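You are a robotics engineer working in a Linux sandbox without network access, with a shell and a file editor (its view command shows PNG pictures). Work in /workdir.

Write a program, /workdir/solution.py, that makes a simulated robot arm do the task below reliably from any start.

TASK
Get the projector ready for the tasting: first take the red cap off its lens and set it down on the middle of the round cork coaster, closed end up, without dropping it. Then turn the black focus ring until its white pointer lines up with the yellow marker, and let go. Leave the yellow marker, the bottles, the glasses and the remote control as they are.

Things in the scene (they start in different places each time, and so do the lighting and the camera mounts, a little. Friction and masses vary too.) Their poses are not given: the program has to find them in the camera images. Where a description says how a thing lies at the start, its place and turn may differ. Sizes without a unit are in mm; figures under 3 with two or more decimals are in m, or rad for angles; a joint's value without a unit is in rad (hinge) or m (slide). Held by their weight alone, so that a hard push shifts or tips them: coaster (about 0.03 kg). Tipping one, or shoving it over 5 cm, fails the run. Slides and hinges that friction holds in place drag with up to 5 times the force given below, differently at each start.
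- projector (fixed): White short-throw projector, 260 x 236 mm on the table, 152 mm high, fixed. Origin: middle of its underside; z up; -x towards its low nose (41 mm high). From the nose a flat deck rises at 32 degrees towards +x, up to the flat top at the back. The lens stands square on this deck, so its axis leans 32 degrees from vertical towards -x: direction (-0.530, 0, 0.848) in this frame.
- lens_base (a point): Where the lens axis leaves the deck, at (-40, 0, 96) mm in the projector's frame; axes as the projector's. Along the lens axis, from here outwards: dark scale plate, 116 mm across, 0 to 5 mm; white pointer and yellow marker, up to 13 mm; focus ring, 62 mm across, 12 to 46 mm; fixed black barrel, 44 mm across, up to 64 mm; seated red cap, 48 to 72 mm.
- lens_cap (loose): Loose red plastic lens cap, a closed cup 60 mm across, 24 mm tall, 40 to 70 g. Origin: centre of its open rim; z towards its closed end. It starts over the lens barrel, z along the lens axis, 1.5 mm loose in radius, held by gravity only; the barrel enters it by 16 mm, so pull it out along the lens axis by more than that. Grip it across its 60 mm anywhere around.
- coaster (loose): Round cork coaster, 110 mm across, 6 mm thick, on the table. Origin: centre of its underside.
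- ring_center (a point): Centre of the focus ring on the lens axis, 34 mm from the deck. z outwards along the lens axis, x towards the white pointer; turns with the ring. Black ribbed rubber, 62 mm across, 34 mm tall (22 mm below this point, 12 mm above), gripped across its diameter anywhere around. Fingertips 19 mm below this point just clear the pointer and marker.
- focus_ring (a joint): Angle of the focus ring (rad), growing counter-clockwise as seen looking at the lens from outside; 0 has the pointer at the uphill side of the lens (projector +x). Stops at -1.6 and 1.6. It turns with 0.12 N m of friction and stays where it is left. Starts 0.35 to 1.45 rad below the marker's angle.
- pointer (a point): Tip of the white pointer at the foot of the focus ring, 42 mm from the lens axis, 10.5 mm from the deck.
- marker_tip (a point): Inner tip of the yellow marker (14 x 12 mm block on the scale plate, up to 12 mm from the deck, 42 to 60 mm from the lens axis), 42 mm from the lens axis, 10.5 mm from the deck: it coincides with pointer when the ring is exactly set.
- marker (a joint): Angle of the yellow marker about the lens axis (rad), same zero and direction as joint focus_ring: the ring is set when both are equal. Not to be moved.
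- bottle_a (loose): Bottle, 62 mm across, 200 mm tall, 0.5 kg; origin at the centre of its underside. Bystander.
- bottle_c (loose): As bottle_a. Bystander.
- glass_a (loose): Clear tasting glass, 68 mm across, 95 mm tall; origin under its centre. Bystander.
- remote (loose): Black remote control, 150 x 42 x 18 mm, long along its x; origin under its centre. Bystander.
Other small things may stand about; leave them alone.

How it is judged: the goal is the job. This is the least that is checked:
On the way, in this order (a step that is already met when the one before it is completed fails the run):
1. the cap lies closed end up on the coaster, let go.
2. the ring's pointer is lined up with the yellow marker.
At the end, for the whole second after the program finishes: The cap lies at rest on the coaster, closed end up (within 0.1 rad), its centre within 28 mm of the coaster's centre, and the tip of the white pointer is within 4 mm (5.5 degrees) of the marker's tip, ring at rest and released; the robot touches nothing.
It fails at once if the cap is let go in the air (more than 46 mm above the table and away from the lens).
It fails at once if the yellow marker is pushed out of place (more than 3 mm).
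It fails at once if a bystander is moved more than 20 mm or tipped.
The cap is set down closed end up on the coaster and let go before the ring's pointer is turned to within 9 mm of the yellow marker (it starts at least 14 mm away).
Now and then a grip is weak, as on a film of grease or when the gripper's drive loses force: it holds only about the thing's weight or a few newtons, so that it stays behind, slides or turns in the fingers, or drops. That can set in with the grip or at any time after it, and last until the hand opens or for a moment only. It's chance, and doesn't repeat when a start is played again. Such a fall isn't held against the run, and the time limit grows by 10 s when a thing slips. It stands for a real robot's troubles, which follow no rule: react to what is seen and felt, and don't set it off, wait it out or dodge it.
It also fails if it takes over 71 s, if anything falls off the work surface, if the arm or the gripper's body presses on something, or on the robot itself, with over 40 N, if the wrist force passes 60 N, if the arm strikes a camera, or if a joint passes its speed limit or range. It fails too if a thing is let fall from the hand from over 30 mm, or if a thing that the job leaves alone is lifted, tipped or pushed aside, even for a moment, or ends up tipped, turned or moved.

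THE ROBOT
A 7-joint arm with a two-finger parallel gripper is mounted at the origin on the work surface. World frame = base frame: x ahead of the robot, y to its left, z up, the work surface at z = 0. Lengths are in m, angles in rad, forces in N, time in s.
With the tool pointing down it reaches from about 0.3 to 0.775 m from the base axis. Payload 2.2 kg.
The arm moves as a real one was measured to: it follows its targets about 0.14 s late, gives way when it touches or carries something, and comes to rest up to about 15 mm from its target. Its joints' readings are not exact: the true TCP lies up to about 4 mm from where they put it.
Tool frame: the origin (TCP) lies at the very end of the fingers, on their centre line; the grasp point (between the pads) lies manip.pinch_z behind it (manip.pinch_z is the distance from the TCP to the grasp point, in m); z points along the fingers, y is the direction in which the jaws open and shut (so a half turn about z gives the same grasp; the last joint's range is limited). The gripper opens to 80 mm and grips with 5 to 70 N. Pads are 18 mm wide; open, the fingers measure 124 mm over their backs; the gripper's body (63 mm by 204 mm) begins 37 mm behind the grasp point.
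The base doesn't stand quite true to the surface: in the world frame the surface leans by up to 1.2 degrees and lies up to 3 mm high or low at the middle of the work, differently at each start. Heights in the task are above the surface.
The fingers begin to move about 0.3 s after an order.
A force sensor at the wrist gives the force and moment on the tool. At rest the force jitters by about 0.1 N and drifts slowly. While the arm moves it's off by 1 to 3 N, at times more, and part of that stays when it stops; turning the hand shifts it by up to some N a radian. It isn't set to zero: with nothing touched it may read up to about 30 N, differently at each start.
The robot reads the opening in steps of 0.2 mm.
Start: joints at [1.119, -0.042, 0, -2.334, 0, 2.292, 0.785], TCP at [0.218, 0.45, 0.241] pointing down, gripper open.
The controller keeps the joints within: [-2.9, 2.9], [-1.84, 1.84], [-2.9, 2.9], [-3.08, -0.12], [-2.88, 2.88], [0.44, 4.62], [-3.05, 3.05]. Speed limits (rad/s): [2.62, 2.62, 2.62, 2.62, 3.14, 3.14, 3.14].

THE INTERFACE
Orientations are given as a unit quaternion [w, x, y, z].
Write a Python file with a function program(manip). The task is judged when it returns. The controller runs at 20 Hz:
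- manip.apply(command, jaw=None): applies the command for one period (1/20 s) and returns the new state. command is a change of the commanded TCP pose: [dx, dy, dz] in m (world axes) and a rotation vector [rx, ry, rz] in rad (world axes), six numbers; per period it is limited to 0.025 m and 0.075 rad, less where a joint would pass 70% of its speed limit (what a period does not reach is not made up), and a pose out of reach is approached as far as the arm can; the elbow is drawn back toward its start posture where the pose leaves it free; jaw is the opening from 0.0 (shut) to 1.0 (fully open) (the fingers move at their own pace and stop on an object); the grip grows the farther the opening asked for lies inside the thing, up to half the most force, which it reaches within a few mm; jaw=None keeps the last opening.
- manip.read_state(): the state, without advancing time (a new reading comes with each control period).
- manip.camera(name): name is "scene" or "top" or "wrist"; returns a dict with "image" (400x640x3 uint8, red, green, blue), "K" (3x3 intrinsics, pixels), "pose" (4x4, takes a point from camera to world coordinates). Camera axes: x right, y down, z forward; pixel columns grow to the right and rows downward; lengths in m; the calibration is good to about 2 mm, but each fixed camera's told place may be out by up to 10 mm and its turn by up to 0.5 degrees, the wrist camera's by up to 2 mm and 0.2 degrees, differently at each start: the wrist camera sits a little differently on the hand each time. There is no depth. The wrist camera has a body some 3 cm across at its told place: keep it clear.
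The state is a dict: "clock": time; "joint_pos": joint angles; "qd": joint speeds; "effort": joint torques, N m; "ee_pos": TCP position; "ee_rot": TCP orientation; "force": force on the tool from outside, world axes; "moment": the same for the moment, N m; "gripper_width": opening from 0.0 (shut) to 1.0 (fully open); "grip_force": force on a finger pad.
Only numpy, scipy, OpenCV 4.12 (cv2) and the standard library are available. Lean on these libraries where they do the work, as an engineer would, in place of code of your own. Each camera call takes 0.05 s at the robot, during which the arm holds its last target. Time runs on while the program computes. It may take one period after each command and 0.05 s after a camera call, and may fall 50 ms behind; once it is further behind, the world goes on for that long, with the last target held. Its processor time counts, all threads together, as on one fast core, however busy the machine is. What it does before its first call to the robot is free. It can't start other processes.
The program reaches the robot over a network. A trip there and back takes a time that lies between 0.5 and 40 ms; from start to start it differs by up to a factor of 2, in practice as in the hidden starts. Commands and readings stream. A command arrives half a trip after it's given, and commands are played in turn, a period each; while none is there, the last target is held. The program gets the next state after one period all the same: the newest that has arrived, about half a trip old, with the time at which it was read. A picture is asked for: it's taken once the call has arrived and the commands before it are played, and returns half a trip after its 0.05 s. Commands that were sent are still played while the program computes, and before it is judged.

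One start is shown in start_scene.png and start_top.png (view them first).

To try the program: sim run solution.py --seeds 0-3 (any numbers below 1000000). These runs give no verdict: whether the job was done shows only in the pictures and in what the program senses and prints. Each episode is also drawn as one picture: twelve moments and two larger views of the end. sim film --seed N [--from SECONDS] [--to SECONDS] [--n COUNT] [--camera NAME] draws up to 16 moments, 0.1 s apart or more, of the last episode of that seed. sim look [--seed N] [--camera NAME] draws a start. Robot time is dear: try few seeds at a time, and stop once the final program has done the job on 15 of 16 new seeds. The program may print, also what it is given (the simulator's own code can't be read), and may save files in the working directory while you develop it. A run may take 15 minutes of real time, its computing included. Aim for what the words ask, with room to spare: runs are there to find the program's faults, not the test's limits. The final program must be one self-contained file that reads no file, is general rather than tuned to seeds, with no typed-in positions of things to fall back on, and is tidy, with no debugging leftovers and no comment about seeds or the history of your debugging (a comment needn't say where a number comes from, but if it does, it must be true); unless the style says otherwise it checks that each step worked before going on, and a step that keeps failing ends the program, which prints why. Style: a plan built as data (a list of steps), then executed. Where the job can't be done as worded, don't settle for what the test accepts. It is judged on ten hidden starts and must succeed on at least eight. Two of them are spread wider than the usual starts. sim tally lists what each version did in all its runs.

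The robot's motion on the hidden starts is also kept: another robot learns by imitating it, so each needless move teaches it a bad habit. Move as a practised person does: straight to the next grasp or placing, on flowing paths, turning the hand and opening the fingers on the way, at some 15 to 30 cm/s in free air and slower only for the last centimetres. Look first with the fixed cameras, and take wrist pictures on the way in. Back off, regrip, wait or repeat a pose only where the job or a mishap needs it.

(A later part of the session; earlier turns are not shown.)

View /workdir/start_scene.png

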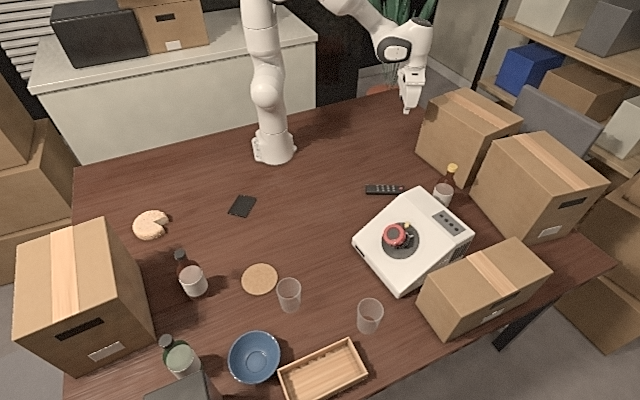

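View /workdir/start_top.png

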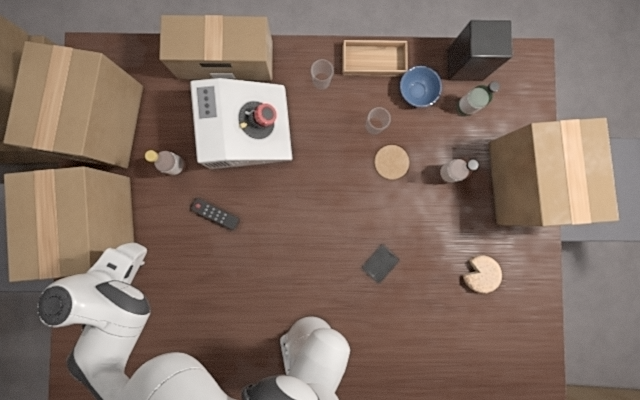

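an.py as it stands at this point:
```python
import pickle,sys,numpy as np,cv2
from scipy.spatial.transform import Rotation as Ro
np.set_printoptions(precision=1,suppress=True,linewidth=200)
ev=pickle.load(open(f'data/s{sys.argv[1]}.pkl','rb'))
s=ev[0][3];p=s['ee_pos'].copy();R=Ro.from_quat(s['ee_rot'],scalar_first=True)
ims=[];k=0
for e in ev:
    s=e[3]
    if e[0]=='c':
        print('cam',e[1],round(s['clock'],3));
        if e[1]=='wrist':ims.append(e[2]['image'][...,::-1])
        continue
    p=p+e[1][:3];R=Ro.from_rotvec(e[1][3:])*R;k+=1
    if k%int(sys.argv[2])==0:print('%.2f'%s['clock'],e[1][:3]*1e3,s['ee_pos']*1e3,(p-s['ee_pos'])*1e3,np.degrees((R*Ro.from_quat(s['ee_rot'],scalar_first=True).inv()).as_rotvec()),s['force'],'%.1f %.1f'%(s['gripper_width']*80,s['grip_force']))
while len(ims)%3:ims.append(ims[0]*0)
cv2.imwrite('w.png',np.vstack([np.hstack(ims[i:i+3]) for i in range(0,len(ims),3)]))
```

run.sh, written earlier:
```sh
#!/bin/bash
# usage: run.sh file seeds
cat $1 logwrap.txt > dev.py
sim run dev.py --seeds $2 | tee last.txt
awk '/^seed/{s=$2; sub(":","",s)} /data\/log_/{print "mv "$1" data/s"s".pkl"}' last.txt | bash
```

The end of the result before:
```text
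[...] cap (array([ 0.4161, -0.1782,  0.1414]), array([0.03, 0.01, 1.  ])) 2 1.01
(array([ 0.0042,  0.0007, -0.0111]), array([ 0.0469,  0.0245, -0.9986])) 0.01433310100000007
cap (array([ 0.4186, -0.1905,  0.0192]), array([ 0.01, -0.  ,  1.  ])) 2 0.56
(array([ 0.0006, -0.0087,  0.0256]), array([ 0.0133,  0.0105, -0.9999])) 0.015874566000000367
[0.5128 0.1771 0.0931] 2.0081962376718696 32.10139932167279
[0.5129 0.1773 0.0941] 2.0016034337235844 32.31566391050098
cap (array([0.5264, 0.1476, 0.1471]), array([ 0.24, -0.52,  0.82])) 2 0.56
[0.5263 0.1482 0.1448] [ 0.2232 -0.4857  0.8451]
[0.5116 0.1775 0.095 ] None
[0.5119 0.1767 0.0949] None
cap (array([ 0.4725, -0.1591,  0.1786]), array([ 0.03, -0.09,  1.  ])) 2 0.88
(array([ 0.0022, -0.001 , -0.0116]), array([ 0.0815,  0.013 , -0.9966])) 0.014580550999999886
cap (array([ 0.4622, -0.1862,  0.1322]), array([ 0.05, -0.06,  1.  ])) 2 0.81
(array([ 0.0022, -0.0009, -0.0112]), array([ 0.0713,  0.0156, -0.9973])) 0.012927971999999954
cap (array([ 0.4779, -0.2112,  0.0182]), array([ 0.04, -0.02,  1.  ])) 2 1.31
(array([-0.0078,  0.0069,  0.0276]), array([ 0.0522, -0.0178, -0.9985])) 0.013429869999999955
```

```bash
cd /workdir; ./run.sh solution.py 2-5; python3 an.py 2 2 | cut -c1-130
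```

```text
seed 2: ran (15.39 s)
  peaks (forces smoothed over 0.04 s; joint_speed as a share of its limit): {'wrist_N': 9.06, 'joint_speed': 0.46}
  printed:
    survey [0.606 0.158 0.096] 1.26 [ 0.408 -0.232  0.006]
    -- survey the table 0.0
    lens (array([0.5989, 0.1548, 0.0945]), 1.292, 33.0, array([-0.669,  0.299]))
    lens (array([0.5986, 0.1555, 0.0955]), 1.288, 33.2, array([-0.671,  0.31 ]))
    closed [-0.1  0.5  2.9] 59.6 35.0
    -- grip the cap 3.81
    room 0.033 0.59
    cap (array([ 0.4288, -0.1892,  0.1836]), array([-0.03, -0.04,  1.  ])) 2 0.59
    held [ 0.0016  0.0005 -0.0103] [ 0.03 -0.01 -1.  ]
    coaster [ 0.40209419 -0.23806916 -0.00097372]
    -- carry the cap to the coaster 6.72
    touch [-0.0003 -0.0008  0.0051]
    -- set the cap down 7.52
    coaster [ 0.40224331 -0.23812809  0.0011157 ]
    cap (array([ 0.4039, -0.2384,  0.0144]), array([0., 0., 1.])) 2 0.41
    lens (array([0.5978, 0.1567, 0.0968]), 1.288, 33.2, array([-0.68 ,  0.307]))
    lens (array([0.5973, 0.156 , 0.0966]), 1.288, 33.2, array([-0.681,  0.3  ]))
    -- check the cap and reach for the ring 10.62
    closed [ 1.2 -0.3  0.8] 61.2 35.0
    -- grip the ring 11.22
    dial [-0.689  0.308]
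    dial [-0.424  0.306]
    dial [0.037 0.299]
    dial [0.29  0.287]
    -- turn the ring 12.78
    dial [0.294 0.283]
    -- let go of the ring 14.03
    Done: the cap is on the coaster, the pointer 0.7 degrees from the marker.
    data/log_8309555046.pkl
seed 3: ran (14.6 s)
  peaks (forces smoothed over 0.04 s; joint_speed as a share of its limit): {'wrist_N': 9.15, 'joint_speed': 0.49}
  printed:
    survey [0.505 0.12  0.096] 1.62 [ 0.4   -0.224  0.006]
    -- survey the table 0.0
    lens (array([0.5046, 0.124 , 0.0939]), 1.684, 32.3, array([-0.517,  0.324]))
    lens (array([0.5049, 0.1243, 0.0947]), 1.677, 32.4, array([-0.501,  0.332]))
    closed [-2.9  0.9  3.1] 59.4 35.0
    -- grip the cap 3.72
    room 0.117 0.57
    cap (array([ 0.4224, -0.1696,  0.1827]), array([-0.02, -0.08,  1.  ])) 2 0.75
    held [ 0.0036  0.0007 -0.0107] [ 0.02 -0.02 -1.  ]
    coaster [ 0.39935388 -0.22010946  0.00046432]
    -- carry the cap to the coaster 6.32
    touch [-0.0001 -0.0032  0.0037]
    -- set the cap down 7.17
    coaster [ 0.39937867 -0.22063316  0.00123961]
    cap (array([ 0.4011, -0.2209,  0.014 ]), array([-0.02,  0.01,  1.  ])) 2 0.48
    lens (array([0.5047, 0.1242, 0.0959]), 1.677, 32.4, array([-0.503,  0.31 ]))
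    lens (array([0.5048, 0.1238, 0.0957]), 1.677, 32.4, array([-0.5  ,  0.339]))
    -- check the cap and reach for the ring 9.98
    closed [ 0.7 -0.1  0.3] 61.2 35.0
    -- grip the ring 10.58
    dial [-0.503  0.328]
    dial [-0.229  0.332]
    dial [0.072 0.334]
    dial [0.332 0.343]
    -- turn the ring 11.99
    dial [0.334 0.34 ]
    -- let go of the ring 13.24
    Done: the cap is on the coaster, the pointer 0.4 degrees from the marker.
    data/log_8304414679.pkl
seed 4: ran (15.35 s)
  peaks (forces smoothed over 0.04 s; joint_speed as a share of its limit): {'wrist_N': 6.72, 'joint_speed': 0.43}
  printed:
    survey [0.631 0.046 0.096] 1.26 [ 0.472 -0.204  0.006]
    -- survey the table 0.0
    lens (array([0.6385, 0.0434, 0.0937]), 1.324, 32.0, array([-0.565,  0.291]))
    lens (array([0.6383, 0.043 , 0.0954]), 1.318, 32.0, array([-0.562,  0.294]))
    closed [-1.5  1.1  3.4] 59.7 35.0
    -- grip the cap 4.22
    room 0.044 1.42
    cap (array([ 0.5078, -0.1637,  0.1732]), array([-0.04, -0.09,  0.99])) 2 1.31
    held [ 0.0021  0.0002 -0.01  ] [ 0.03 -0.   -1.  ]
    coaster [ 0.47751608 -0.20991863  0.00667966]
    -- carry the cap to the coaster 6.83
    touch [ 0.0019 -0.001   0.0045]
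    -- set the cap down 7.67
    coaster [ 0.47732905 -0.21111024  0.00738145]
    cap (array([ 0.4792, -0.2101,  0.0199]), array([0.  , 0.02, 1.  ])) 2 0.61
    lens (array([0.6375, 0.0427, 0.0956]), 1.318, 32.0, array([-0.569,  0.271]))
    lens (array([0.6374, 0.0425, 0.0956]), 1.318, 32.0, array([-0.566,  0.284]))
    -- check the cap and reach for the ring 10.73
    closed [1.3 0.1 0.3] 61.2 35.0
    -- grip the ring 11.33
    dial [-0.574  0.27 ]
    dial [-0.298  0.276]
    dial [0.002 0.287]
    dial [0.285 0.293]
    -- turn the ring 12.74
    dial [0.293 0.293]
    -- let go of the ring 14.0
    Done: the cap is on the coaster, the pointer 0.0 degrees from the marker.
    data/log_8304922545.pkl
seed 5: ran (15.06 s)
  peaks (forces smoothed over 0.04 s; joint_speed as a share of its limit): {'wrist_N': 10.57, 'joint_speed': 0.65}
  printed:
    survey [0.59  0.117 0.096] 0.9 [ 0.472 -0.26   0.006]
    -- survey the table 0.0
    lens (array([0.5932, 0.1198, 0.0943]), 0.955, 32.8, array([-0.662,  0.284]))
    lens (array([0.5932, 0.1202, 0.0956]), 0.953, 33.1, array([-0.666,  0.283]))
    closed [2.8 1.2 3.9] 59.7 35.0
    -- grip the cap 3.77
    room 0.03 0.79
    cap (array([ 0.4697, -0.2021,  0.1904]), array([-0.04, -0.08,  1.  ])) 2 0.93
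    held [-0.0016  0.0006 -0.0107] [ 0.03  0.01 -1.  ]
    coaster [ 0.47774636 -0.26496858 -0.00112386]
    -- carry the cap to the coaster 6.53
    touch [0.0022 0.0017 0.004 ]
    -- set the cap down 7.38
    coaster [ 0.47618958 -0.26275295 -0.00066695]
    cap (array([ 0.4791, -0.2627,  0.0117]), array([ 0.02, -0.01,  1.  ])) 2 0.58
    lens (array([0.5936, 0.1197, 0.0966]), 0.953, 33.0, array([-0.662,  0.278]))
    lens (array([0.5936, 0.1193, 0.0966]), 0.953, 33.0, array([-0.666,  0.281]))
    -- check the cap and reach for the ring 10.33
    closed [ 0.9 -0.6  1. ] 61.2 35.0
    -- grip the ring 10.93
    dial [-0.677  0.272]
    dial [-0.39  0.28]
    dial [0.026 0.294]
    dial [0.296 0.302]
    -- turn the ring 12.45
    dial [0.304 0.304]
    -- let go of the ring 13.7
    Done: the cap is on the coaster, the pointer 0.0 degrees from the marker.
    data/log_8305033726.pkl
seed 2 drawn, picture: /workdir/pics/film_20_2.png
seed 3 drawn, picture: /workdir/pics/film_20_3.png
seed 4 drawn, picture: /workdir/pics/film_20_4.png
seed 5 drawn, picture: /workdir/pics/film_20_5.png
4 run
cam wrist 0.05
cam top 0.108
0.21 [ 1.1 -1.   0.6] [218.2 449.6 240.9] [ 2.2 -1.9  1.2] [-0. -0.  0.] [ -0.4  -3.3 -13.1] 80.0 0.0
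0.31 [ 3.2 -2.8  1.8] [218.9 449.2 240.9] [ 7.5 -6.8  4.5] [ 0.  -0.   0.1] [ -1.   -3.  -13.3] 80.0 0.0
0.41 [ 3.6 -3.8  2.4] [222.6 447.4 240.9] [ 10.9 -12.1   9. ] [ 0.1 -0.1  0.5] [ -1.3  -2.8 -13.6] 80.0 0.0
0.51 [ 4.9 -5.3  2.8] [230.  443.5 241.5] [ 12.5 -18.   14. ] [ 0.3 -0.1  0.6] [ -0.8  -3.4 -13.6] 80.0 0.0
0.61 [ 7.1 -7.3  2.8] [240.7 437.  244.4] [ 14.8 -24.9  16.6] [ 0.7 -0.3  0.7] [ -1.2  -2.6 -13.8] 80.0 0.0
0.71 [ 9.  -9.7  3.2] [254.8 427.  249.6] [ 17.9 -33.1  17.5] [ 1.2 -0.5  0.8] [ -0.6  -2.1 -12.5] 80.0 0.0
0.81 [  8.6 -10.    2.7] [272.5 411.8 256. ] [ 17.3 -37.9  16.8] [ 1.8 -0.7  1. ] [ -0.4  -2.5 -11.8] 80.0 0.0
0.91 [ 8.7 -9.9  2.1] [291.8 391.4 263. ] [ 15.4 -37.4  14.4] [ 2.6 -1.1  1.1] [  0.6  -3.6 -13. ] 80.0 0.0
1.01 [  8.8 -10.    1.6] [310.9 368.8 269.9] [ 13.8 -34.6  11.1] [ 3.4 -1.4  1.3] [ -0.3  -2.9 -12.2] 80.0 0.0
1.11 [  8.8 -10.2   1.2] [329.7 346.2 275.5] [ 12.5 -32.3   8.1] [ 3.9 -1.3  1.3] [ -0.1  -3.3 -11.8] 80.0 0.0
1.21 [  8.9 -10.1   0.9] [347.5 323.8 279.2] [ 12.4 -30.2   6.3] [ 4.4 -1.1  1.2] [ -1.4  -3.9 -12.7] 80.0 0.0
1.31 [  9.1 -10.2   0.5] [364.3 302.3 281.4] [ 13.7 -29.1   5.4] [ 4.6 -1.2  1.2] [ -0.4  -4.2 -13.4] 80.0 0.0
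1.41 [  9.1 -10.2   0.1] [381.1 281.  282.6] [ 15.  -28.2   4.5] [ 4.6 -1.4  1.1] [ -0.   -4.4 -14. ] 80.0 0.0
1.51 [  9.2 -10.1  -0.4] [398.1 259.8 283.1] [ 16.3 -27.2   3.5] [ 4.5 -1.6  1.1] [ -0.   -3.3 -13.7] 80.0 0.0
1.61 [  9.3 -10.   -1. ] [415.1 238.7 283. ] [ 17.9 -26.1   2. ] [ 4.2 -1.7  1. ] [  0.1  -3.3 -13. ] 80.0 0.0
1.71 [ 9.7 -9.8 -1.8] [430.6 217.9 283.3] [ 21.5 -25.   -1.5] [ 3.7 -1.8  0.9] [  0.7  -3.6 -13.7] 80.0 0.0
1.81 [10.2 -9.5 -2.5] [444.1 197.2 282.6] [ 28.  -23.6  -5.5] [ 2.8 -1.8  0.7] [  0.   -2.9 -13.5] 80.0 0.0
1.91 [10.5 -9.1 -3.4] [457.6 176.8 280. ] [ 35.4 -21.6  -9.3] [ 1.6 -1.8  0.6] [ -1.5  -4.  -11.9] 80.0 0.0
2.01 [10.4 -8.5 -4.8] [474.  157.4 276.1] [ 39.9 -19.5 -14.3] [ 0.5 -1.4  0.7] [ -2.   -3.1 -13.4] 80.0 0.0
2.11 [10.4 -7.3 -6.6] [492.4 139.8 269.9] [ 42.1 -17.1 -20.3] [-0.3 -0.7  1. ] [ -0.2  -4.3 -13.6] 80.0 0.0
cam wrist 2.208
2.26 [ 9.5 -5.5 -9.3] [519.8 117.9 255.7] [ 34.6  -7.1 -23. ] [-0.7 -0.   1.2] [ -0.1  -4.6 -12.9] 80.0 0.0
2.36 [  6.8  -1.8 -10.3] [535.9 109.4 244. ] [ 34.1  -4.3 -31.6] [-0.1  0.   1.7] [ -0.4  -3.4 -12.6] 80.0 0.0
2.46 [ 4.9  0.8 -9.3] [551.1 104.5 229.2] [ 29.7   1.  -36.3] [-0.   0.3  1.6] [ -0.7  -4.4 -12.7] 80.0 0.0
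cam wrist 2.508
2.61 [ 2.   1.6 -4.5] [568.5 101.9 200.8] [ 18.    6.6 -20.2] [0.9 0.1 1.1] [ -0.1  -3.5 -13.4] 80.0 0.0
2.71 [ 1.9  1.7 -4.1] [576.  104.6 184.3] [ 15.3   8.2 -12.9] [ 1.7 -0.4  0.8] [ -0.1  -3.2 -14. ] 80.0 0.0
2.81 [ 1.1  1.1 -3.7] [581.2 109.6 171.7] [12.5  5.6 -7.9] [ 1.9 -0.8  0.4] [ -0.6  -3.4 -14.3] 80.0 0.0
2.91 [ 0.8  1.6 -3.5] [584.7 114.2 162.8] [10.8  4.  -6.1] [ 1.7 -1.1  0. ] [ -0.5  -2.8 -13.8] 80.0 0.0
3.01 [ 0.6  2.1 -3.2] [586.8 117.3 156.3] [ 9.9  4.9 -6.3] [ 1.  -1.4 -0.3] [ -0.4  -3.6 -13.2] 80.0 0.0
3.11 [ 0.1  1.9 -1.9] [588.5 119.7 151. ] [ 8.7  6.5 -5.7] [ 0.5 -1.4 -0.4] [ -0.1  -3.5 -13.2] 80.0 0.0
3.21 [ 0.2  0.1 -0.2] [589.4 122.8 146.4] [ 7.9  5.  -2.6] [ 0.4 -1.3 -0.4] [ -0.4  -3.9 -13.3] 80.0 0.0
3.31 [ 0.3 -0.8 -0. ] [589.7 126.  143.4] [8.1 0.4 0.5] [ 0.5 -1.1 -0.4] [ -0.2  -3.5 -13.2] 80.0 0.0
3.41 [-0.3 -0.2 -0.5] [590.3 127.5 142.4] [ 7.1 -2.   0.6] [ 0.4 -1.  -0.4] [ -0.3  -3.  -13. ] 80.0 0.0
3.51 [-0.6  0.6  0.2] [591.2 127.1 141.7] [ 5.2 -0.6  1.1] [ 0.1 -0.8 -0. ] [ -0.1  -3.5 -12.7] 80.0 0.0
3.61 [-0.4  0.1  0.6] [591.7 126.6 141. ] [3.8 0.3 3. ] [-0.4 -0.7  0.5] [ -0.4  -3.7 -12.9] 73.9 0.0
3.71 [-0.5 -0.7  0.6] [592.  126.9 140.3] [ 2.5 -1.   4.9] [-0.8 -0.5  0.8] [ -1.3  -3.8 -12.2] 64.4 0.5
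3.81 [0. 0. 0.] [591.  127.3 139.9] [ 3.5 -1.4  5.3] [-0.7 -0.6  0.3] [ -2.   -3.5 -11.5] 59.6 35.0
3.91 [-0.4 -0.9  1.6] [591.  127.2 139.9] [ 2.9 -3.   8.3] [-0.7 -0.6 -0. ] [ -2.3  -3.  -11.4] 59.6 35.0
4.01 [-0.7 -2.5  4. ] [591.  126.9 140. ] [ 1.6 -7.4 15.5] [-0.6 -0.5 -0.5] [ -1.7  -1.7 -13.8] 59.6 35.0
4.11 [-1.1 -3.3  5.4] [590.8 125.9 141.5] [ -0.2 -12.5  24.3] [-0.4 -0.5 -1. ] [ -5.1  -0.2 -14.7] 59.6 35.0
4.21 [-1.4 -4.7  6.8] [590.2 123.3 145.7] [ -2.2 -18.9  33. ] [ 0.  -0.6 -1.3] [ -6.1   0.7 -15.3] 59.6 35.0
4.31 [-2.7 -7.2  7.4] [588.9 117.5 154.5] [ -5.5 -25.8  38.8] [-0.  -0.7 -1.4] [ -1.5  -1.  -15.6] 59.6 35.0
4.41 [-5.9 -9.9  6.9] [592.1 102.8 170.1] [-18.4 -30.   37.6] [-0.2  0.3 -0.8] [ -0.8  -2.7 -14.3] 59.6 35.0
4.51 [ -6.1 -11.1   4.7] [590.9  82.4 188. ] [-29.5 -31.5  30.3] [-0.8  1.1 -0.6] [ -0.6  -2.3 -12.4] 59.6 35.0
4.61 [ -6.3 -11.3   3.1] [583.   57.9 203.5] [-34.1 -29.6  21.7] [-1.6  1.6 -0.5] [  0.6  -4.4 -12.2] 59.6 35.0
4.71 [ -6.5 -11.6   1.7] [570.6  32.4 214.6] [-34.5 -27.2  14.7] [-2.3  1.8 -0.4] [  0.   -4.6 -12. ] 59.6 35.0
4.81 [ -6.6 -11.9   0.6] [556.    7.9 221.2] [-33.1 -26.3   9.9] [-2.8  1.8 -0.4] [  0.5  -2.8 -13.6] 59.6 35.0
4.91 [ -6.7 -12.   -0.5] [541.1 -15.7 224. ] [-31.6 -26.7   6.6] [-3.2  1.8 -0.5] [ -0.5  -4.1 -13.7] 59.6 35.0
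5.01 [ -6.7 -11.9  -1.5] [526.4 -38.8 223.9] [-30.4 -27.4   4.2] [-3.5  1.6 -0.6] [ -0.4  -4.1 -14.4] 59.6 35.0
5.11 [ -6.6 -11.8  -2.5] [511.5 -61.9 221.8] [-28.8 -28.    1.8] [-3.7  1.3 -0.7] [ -0.   -4.3 -14.5] 59.6 35.0
5.21 [ -6.5 -11.6  -3.6] [496.4 -85.  218. ] [-26.7 -28.1  -1. ] [-4.   0.8 -0.8] [ -0.2  -3.8 -14.7] 59.6 35.0
5.31 [ -6.4 -11.2  -4.7] [ 482.2 -108.5  212.7] [-25.3 -27.2  -4.5] [-4.1  0.4 -0.8] [ -0.5  -2.9 -14.9] 59.6 35.0
5.41 [ -6.2 -10.8  -5.9] [ 468.6 -131.5  205. ] [-24.2 -25.9  -8. ] [-4.   0.3 -0.7] [ -1.3  -2.3 -13.5] 59.6 35.0
5.51 [ -5.8 -10.2  -7.3] [ 455.  -153.2  195.5] [-22.4 -24.9 -12.3] [-3.7  0.2 -0.7] [ -1.5  -3.5 -13.8] 59.6 35.0
5.61 [-5.  -9.2 -9.4] [ 441.  -172.7  185.4] [-18.8 -24.4 -19.8] [-3.4  0.4 -0.4] [ -0.9  -2.8 -12.8] 59.6 35.0
5.71 [ -3.9  -7.4 -11.5] [ 428.1 -190.   173.2] [-14.2 -22.9 -29.7] [-2.9  0.6  0.3] [  0.4  -3.9 -12.8] 59.6 35.0
cam wrist 5.767
5.87 [ -2.1  -5.6 -14.3] [ 413.5 -208.5  148.8] [ -5.  -16.  -32.8] [-1.7  0.5  1.1] [ -1.1  -4.7 -13.2] 59.6 35.0
5.97 [ -0.1  -1.5 -12.3] [ 408.4 -217.5  131. ] [ -1.1 -11.  -40.5] [-0.5  0.3  0.8] [ -1.4  -3.2 -12.9] 59.6 35.0
cam wrist 6.017
6.12 [-0.4 -2.3 -9.9] [ 402.6 -225.1   99.1] [  3.5  -6.7 -29.9] [ 0.3 -0.3  0.4] [ -0.6  -3.8 -13.9] 59.6 35.0
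6.22 [ 0.1 -2.7 -8. ] [ 400.2 -226.2   79.2] [  6.  -10.8 -27.1] [ 0.4 -0.5  0.3] [ -0.5  -3.2 -14. ] 59.6 35.0
6.32 [ 0.3 -1.6 -6.5] [ 399.3 -228.7   61.5] [  7.5 -12.3 -23. ] [ 0.4 -0.7  0.1] [ -0.6  -2.9 -13.8] 59.6 35.0
6.42 [ 0.1  0.2 -5.3] [ 399.3 -232.9   46.2] [  7.8  -8.7 -19. ] [ 0.4 -0.9 -0. ] [ -0.5  -3.6 -14.1] 59.6 35.0
6.52 [-0.1  0.5 -4. ] [ 399.9 -236.3   33.4] [  7.3  -4.4 -14.8] [ 0.4 -1.1 -0. ] [ -0.1  -4.1 -13.9] 59.6 35.0
6.62 [-0.1 -0.4 -2.8] [ 400.6 -237.7   22.9] [  6.4  -3.5 -10.5] [ 0.3 -1.1  0. ] [ -0.5  -4.2 -14.4] 59.6 35.0
6.72 [-0.1 -0.7 -1.1] [ 401.1 -237.9   15. ] [ 5.8 -4.6 -5.9] [ 0.3 -1.2 -0. ] [  0.3  -3.  -14.6] 59.6 35.0
6.82 [-0.  -0.  -1.6] [ 401.4 -238.3   10. ] [ 5.  -4.5 -3.6] [ 0.2 -1.1 -0. ] [  0.4  -3.1 -13.7] 59.6 35.0
6.92 [-0.1  0.2 -1.8] [ 401.7 -238.9    7.2] [ 4.6 -3.5 -4.3] [ 0.1 -1.   0.1] [ -0.3  -3.5 -13.4] 59.6 35.0
7.02 [-0.1 -0.1 -1.6] [ 401.8 -239.     5.1] [ 4.2 -3.5 -5.6] [-0.  -0.8  0.2] [ -0.2  -3.4 -13.4] 59.6 35.0
7.12 [0.4 0.2 4.6] [ 402. -239.    4.] [ 4.3 -3.5 -1.3] [ 0.  -0.8  0.2] [-2.2 -2.3 -5.7] 59.6 35.0
7.22 [0. 0. 0.] [ 402.7 -239.4    4.3] [ 3.6 -3.1 -1.6] [-0.  -0.7  0.3] [ -0.5  -3.4 -13.1] 59.6 35.0
7.32 [0. 0. 0.] [ 402.9 -239.3    4.3] [ 3.4 -3.2 -1.5] [-0.1 -0.6  0.3] [ -1.1  -3.5 -12.2] 59.6 35.0
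7.42 [0. 0. 0.] [ 402.9 -239.3    4.2] [ 3.4 -3.2 -1.5] [-0.2 -0.6  0.4] [ -1.2  -3.2 -10.9] 59.6 35.0
7.52 [0. 0. 0.] [ 403.1 -239.2    4.2] [ 3.2 -3.3 -1.5] [-0.3 -0.5  0.4] [ -0.5  -3.3 -13.1] 65.8 0.0
7.62 [-0.4 -0.5  1.7] [ 403.4 -238.8    4.2] [ 2.6 -4.2  1.8] [-0.4 -0.4  0.4] [ -0.4  -3.4 -13. ] 75.1 0.0
7.72 [-0.2  0.1  4.8] [ 403.7 -239.3    4.4] [ 2.1 -3.7 10.3] [-0.3 -0.4  0.3] [ -0.6  -3.3 -13.4] 79.4 0.0
7.82 [-0.6  0.1  6.8] [ 404.9 -240.5    5.7] [ 0.  -2.1 21.6] [-0.1 -0.2 -0.2] [ -0.8  -3.4 -13.5] 80.0 0.0
7.92 [-0.7 -0.1  8.1] [ 407.2 -241.4   10.9] [-3.6 -1.3 31.9] [ 0.1  0.1 -0.6] [ -0.7  -3.6 -13.9] 80.0 0.0
8.02 [-0.4 -0.3 10.5] [ 410.  -242.5   21.6] [-7.4 -0.9 40.9] [ 0.   0.2 -0.7] [ -0.4  -3.1 -13.7] 80.0 0.0
8.12 [-0.2  0.8 13.6] [ 412.6 -245.1   38.8] [-10.6   2.3  49.5] [-0.1  0.2 -0.8] [  0.3  -3.3 -13.2] 80.0 0.0
cam wrist 8.167
8.27 [ 1.7  5.2 12. ] [ 415.1 -247.8   72.3] [-10.8  13.2  41.4] [ 0.2  0.3 -1. ] [ -0.7  -4.  -13.5] 80.0 0.0
8.37 [ 3.8  7.4 11.1] [ 416.  -244.1   94.9] [-4.6 22.8 42.3] [ 0.7  0.1 -1.4] [ -1.   -4.2 -13.3] 80.0 0.0
8.47 [4.8 9.2 9. ] [ 419.6 -234.7  118.5] [ 0.9 30.9 37.7] [ 1.2 -0.1 -1.9] [  0.2  -5.4 -12.9] 80.0 0.0
8.57 [ 5.3 10.1  7.3] [ 426.1 -219.1  141.1] [ 4.8 35.1 30.5] [ 2.2 -0.3 -2.6] [  0.1  -4.5 -13.1] 80.0 0.0
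8.67 [ 5.9 10.6  6.1] [ 433.9 -198.2  159.9] [ 8.6 35.2 24.5] [ 3.2 -0.4 -3.3] [  0.2  -3.2 -12.6] 80.0 0.0
8.77 [ 6.3 11.   5.1] [ 442.4 -174.4  174.4] [12.5 33.2 20.8] [ 3.8 -0.3 -3.7] [ -0.4  -3.3 -13.2] 80.0 0.0
8.87 [ 6.5 11.5  4.1] [ 452.  -150.9  185.6] [15.8 32.4 18.2] [ 4.2 -0.1 -4. ] [ -0.8  -3.5 -12.4] 80.0 0.0
8.97 [ 6.5 11.9  3.1] [ 463.2 -128.   194.6] [17.7 33.1 15.9] [ 4.5  0.1 -4.1] [ -1.   -3.7 -13.2] 80.0 0.0
9.07 [ 6.6 12.1  2.1] [ 475.  -104.9  202.3] [19.  34.1 13. ] [ 4.6  0.4 -4.1] [ -0.   -4.3 -13.2] 80.0 0.0
9.17 [ 6.8 12.1  0.9] [486.4 -81.  209.9] [21.1 34.5  7.8] [ 4.7  0.7 -4. ] [ -0.   -4.7 -13.6] 80.0 0.0
9.27 [ 6.8 12.2 -0.2] [497.6 -56.7 216.2] [23.4 34.5  1.5] [ 4.7  1.1 -3.7] [ -0.3  -3.9 -13.4] 80.0 0.0
9.37 [ 6.6 12.2 -1.3] [509.2 -32.2 219.6] [25.2 34.5 -3.9] [ 4.6  1.4 -3.5] [ -0.2  -3.3 -12.3] 80.0 0.0
9.47 [ 6.5 12.1 -2.5] [520.5  -7.5 219.6] [27.  34.1 -8.2] [ 4.2  1.4 -3.3] [  0.2  -3.4 -12.8] 80.0 0.0
9.57 [ 6.2 11.9 -4.1] [531.9  17.  216.7] [ 28.2  33.6 -12.7] [ 3.5  1.  -3.2] [  0.7  -3.9 -13.1] 80.0 0.0
9.67 [ 5.5 11.5 -6. ] [544.3  40.2 210.8] [ 27.2  33.6 -17.8] [ 2.9  0.9 -2.9] [  0.2  -3.3 -12.4] 80.0 0.0
cam wrist 9.725
9.82 [ 4.9  9.7 -5.8] [559.9  70.8 195.2] [ 21.4  23.4 -14.8] [ 1.9  0.4 -2.4] [  0.1  -4.1 -13.8] 80.0 0.0
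9.93 [ 3.   6.8 -6.3] [568.   85.6 184.6] [ 20.2  23.2 -17.1] [ 1.5  0.2 -2.1] [ -0.9  -4.4 -12.9] 80.0 0.0
cam wrist 9.975
10.07 [ 1.5  5.2 -5.3] [577.3 104.  168.1] [ 14.6  15.4 -11.9] [ 1.  -0.1 -1.8] [ -0.2  -3.6 -12.9] 80.0 0.0
10.18 [ 1.4  4.  -4.6] [581.8 112.8 158.3] [ 13.7  14.8 -11.7] [ 0.9 -0.3 -1.7] [ -0.3  -3.6 -13.1] 80.0 0.0
10.28 [ 0.9  2.9 -3.8] [585.3 120.5 149.1] [ 12.2  13.4 -10.5] [ 0.8 -0.4 -1.4] [ -0.2  -3.8 -13.3] 80.0 0.0
10.38 [ 0.6  1.8 -3.2] [588.  127.3 140.7] [10.8 10.6 -8.8] [ 0.7 -0.6 -1.1] [ -0.8  -3.6 -13.1] 80.0 0.0
10.47 [ 0.5  1.5 -2.5] [589.9 132.5 133.3] [ 9.9  8.4 -6.7] [ 0.7 -0.9 -0.7] [ -0.7  -3.4 -13.5] 80.0 0.0
10.57 [ 0.1  1.  -1.5] [591.4 136.2 127.5] [ 8.8  7.2 -4.3] [ 0.7 -1.2 -0.3] [ -0.4  -3.3 -13.6] 80.0 0.0
10.68 [-0.2  0.2 -0.3] [592.6 138.8 123.2] [ 7.4  5.5 -1.4] [ 0.6 -1.4 -0.1] [  0.   -3.1 -13.6] 80.0 0.0
10.78 [-0.   0.1 -0.2] [593.2 140.5 120.7] [6.7 4.  0.7] [ 0.6 -1.3 -0.1] [ -0.2  -3.4 -13.3] 80.0 0.0
10.88 [-0.1  0.1 -0.3] [593.5 141.4 119.8] [6.3 3.3 1.1] [ 0.7 -1.2 -0.2] [ -0.6  -3.6 -13.1] 80.0 0.0
10.97 [-0.1 -0.1 -0.3] [593.7 141.8 119.8] [5.9 2.8 0.5] [ 0.7 -1.1 -0.2] [ -0.3  -3.6 -13. ] 77.8 0.0
11.07 [-0.2 -0.3  0. ] [593.8 142.2 119.9] [5.4 1.8 0.3] [ 0.8 -1.  -0.3] [ -0.3  -3.6 -13. ] 69.2 0.0
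11.18 [0. 0. 0.] [593.6 142.6 119.9] [5.4 1.1 0.3] [ 0.8 -1.  -0.3] [-7.8 -8.6 -7.5] 61.2 35.0
cam wrist 11.275
11.32 [0. 0. 0.] [593.6 142.5 120. ] [5.4 1.1 0.2] [ 0.6 -1.3  0.2] [ -4.3  -4.3 -11.8] 61.2 35.0
11.43 [0. 0. 0.] [593.6 142.5 120. ] [5.4 1.1 0.2] [ 0.2 -2.7  2.4] [ -4.1  -4.3 -11.9] 61.2 35.0
11.53 [0. 0. 0.] [593.6 142.6 120. ] [5.4 1.1 0.2] [-0.4 -4.7  5.7] [ -4.1  -4.2 -12.8] 61.2 35.0
11.62 [0. 0. 0.] [593.7 142.6 120. ] [5.4 1.1 0.2] [-1.  -6.1  8.1] [ -4.6  -4.1 -12.6] 61.2 35.0
11.72 [0. 0. 0.] [593.7 142.6 120. ] [5.3 1.1 0.2] [-1.4 -6.6  9.2] [ -4.9  -3.7 -11.8] 61.2 35.0
cam wrist 11.833
11.88 [0. 0. 0.] [593.7 142.6 120.1] [5.3 1.  0.2] [-1.5 -5.3  7.6] [ -4.9  -4.4 -12.1] 61.2 35.0
11.98 [0. 0. 0.] [593.7 142.7 120.1] [5.3 1.  0.2] [-1.9 -6.4  9.3] [ -5.1  -4.1 -11.8] 61.2 35.0
12.08 [0. 0. 0.] [593.6 142.7 120. ] [5.4 1.  0.3] [-1.9 -6.5  9.5] [ -4.   -3.7 -12.5] 61.2 35.0
12.18 [0. 0. 0.] [593.6 142.7 120. ] [5.4 1.  0.3] [-1.8 -6.   8.7] [ -2.7  -3.8 -12.6] 61.2 35.0
cam wrist 12.283
12.33 [0. 0. 0.] [593.5 142.7 120. ] [5.5 1.  0.3] [-1.4 -4.4  6.1] [ -1.9  -3.4 -12.7] 61.2 35.0
12.43 [0. 0. 0.] [593.5 142.7 120. ] [5.5 1.  0.3] [-1.3 -4.2  5.8] [ -2.4  -3.8 -12.7] 61.2 35.0
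12.53 [0. 0. 0.] [593.5 142.7 119.9] [5.5 1.  0.3] [-1.1 -3.4  4.6] [ -2.1  -4.  -13.2] 61.2 35.0
12.63 [0. 0. 0.] [593.5 142.7 119.9] [5.5 1.  0.4] [-0.8 -2.4  3.1] [ -2.   -4.  -12.7] 61.2 35.0
12.73 [0. 0. 0.] [593.5 142.7 119.9] [5.5 1.  0.4] [-0.6 -2.   2.3] [ -1.7  -3.9 -12.7] 61.2 35.0
cam wrist 12.833
12.88 [0. 0. 0.] [593.5 142.7 119.9] [5.5 1.  0.4] [-0.6 -1.7  1.9] [ -1.8  -3.7 -12.7] 61.2 35.0
12.98 [0. 0. 0.] [593.5 142.7 119.9] [5.5 1.  0.4] [-0.5 -1.6  1.8] [ -1.8  -3.8 -12.8] 61.2 35.0
13.08 [0. 0. 0.] [593.5 142.7 119.9] [5.5 1.  0.4] [-0.5 -1.6  1.8] [ -1.8  -3.8 -12.8] 61.2 35.0
13.18 [0. 0. 0.] [593.5 142.8 120. ] [5.5 0.9 0.3] [-0.5 -1.4  1.5] [ -0.2  -3.7 -13.2] 63.3 0.0
13.28 [-0.1 -0.4  0.6] [593.8 143.1 120.3] [5.1 0.2 0.7] [-0.4 -1.1  1. ] [ -0.3  -3.1 -13. ] 71.9 0.0
13.38 [-0.6 -1.8  2.9] [594.1 143.1 120.5] [ 3.7 -3.2  4.9] [-0.4 -0.8  0.6] [ -0.4  -3.4 -13.1] 78.9 0.0
13.48 [-1.2 -3.2  4.9] [594.9 142.4 121.1] [ 0.8 -8.3 13.1] [-0.4 -0.6  0.6] [ -0.5  -3.  -13.1] 79.8 0.0
13.58 [-1.9 -3.4  6. ] [596.7 139.3 123.3] [ -4.5 -11.9  22.5] [-0.4 -0.3  0.9] [ -0.6  -3.3 -14.2] 80.0 0.0
13.68 [-2.1 -3.8  5.7] [598.  134.6 130.1] [ -9.8 -14.5  27.5] [-0.6  0.   1. ] [ -0.   -3.2 -13.9] 80.0 0.0
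13.78 [-3.  -3.5  4.5] [599.  128.4 141.7] [-16.3 -15.6  25.6] [-1.2  0.4  0.8] [ -0.   -3.4 -13.2] 80.0 0.0
13.88 [-3.1 -2.2  3.2] [597.7 120.6 154.1] [-21.4 -12.7  20.2] [-1.7  0.9  0.6] [ -0.1  -3.2 -12.8] 80.0 0.0
13.98 [-1.3 -1.1  2. ] [593.2 113.4 164.4] [-20.7  -8.2  14.6] [-1.9  1.3  0.2] [ -0.1  -3.5 -12.5] 80.0 0.0
cam wrist 14.092
```

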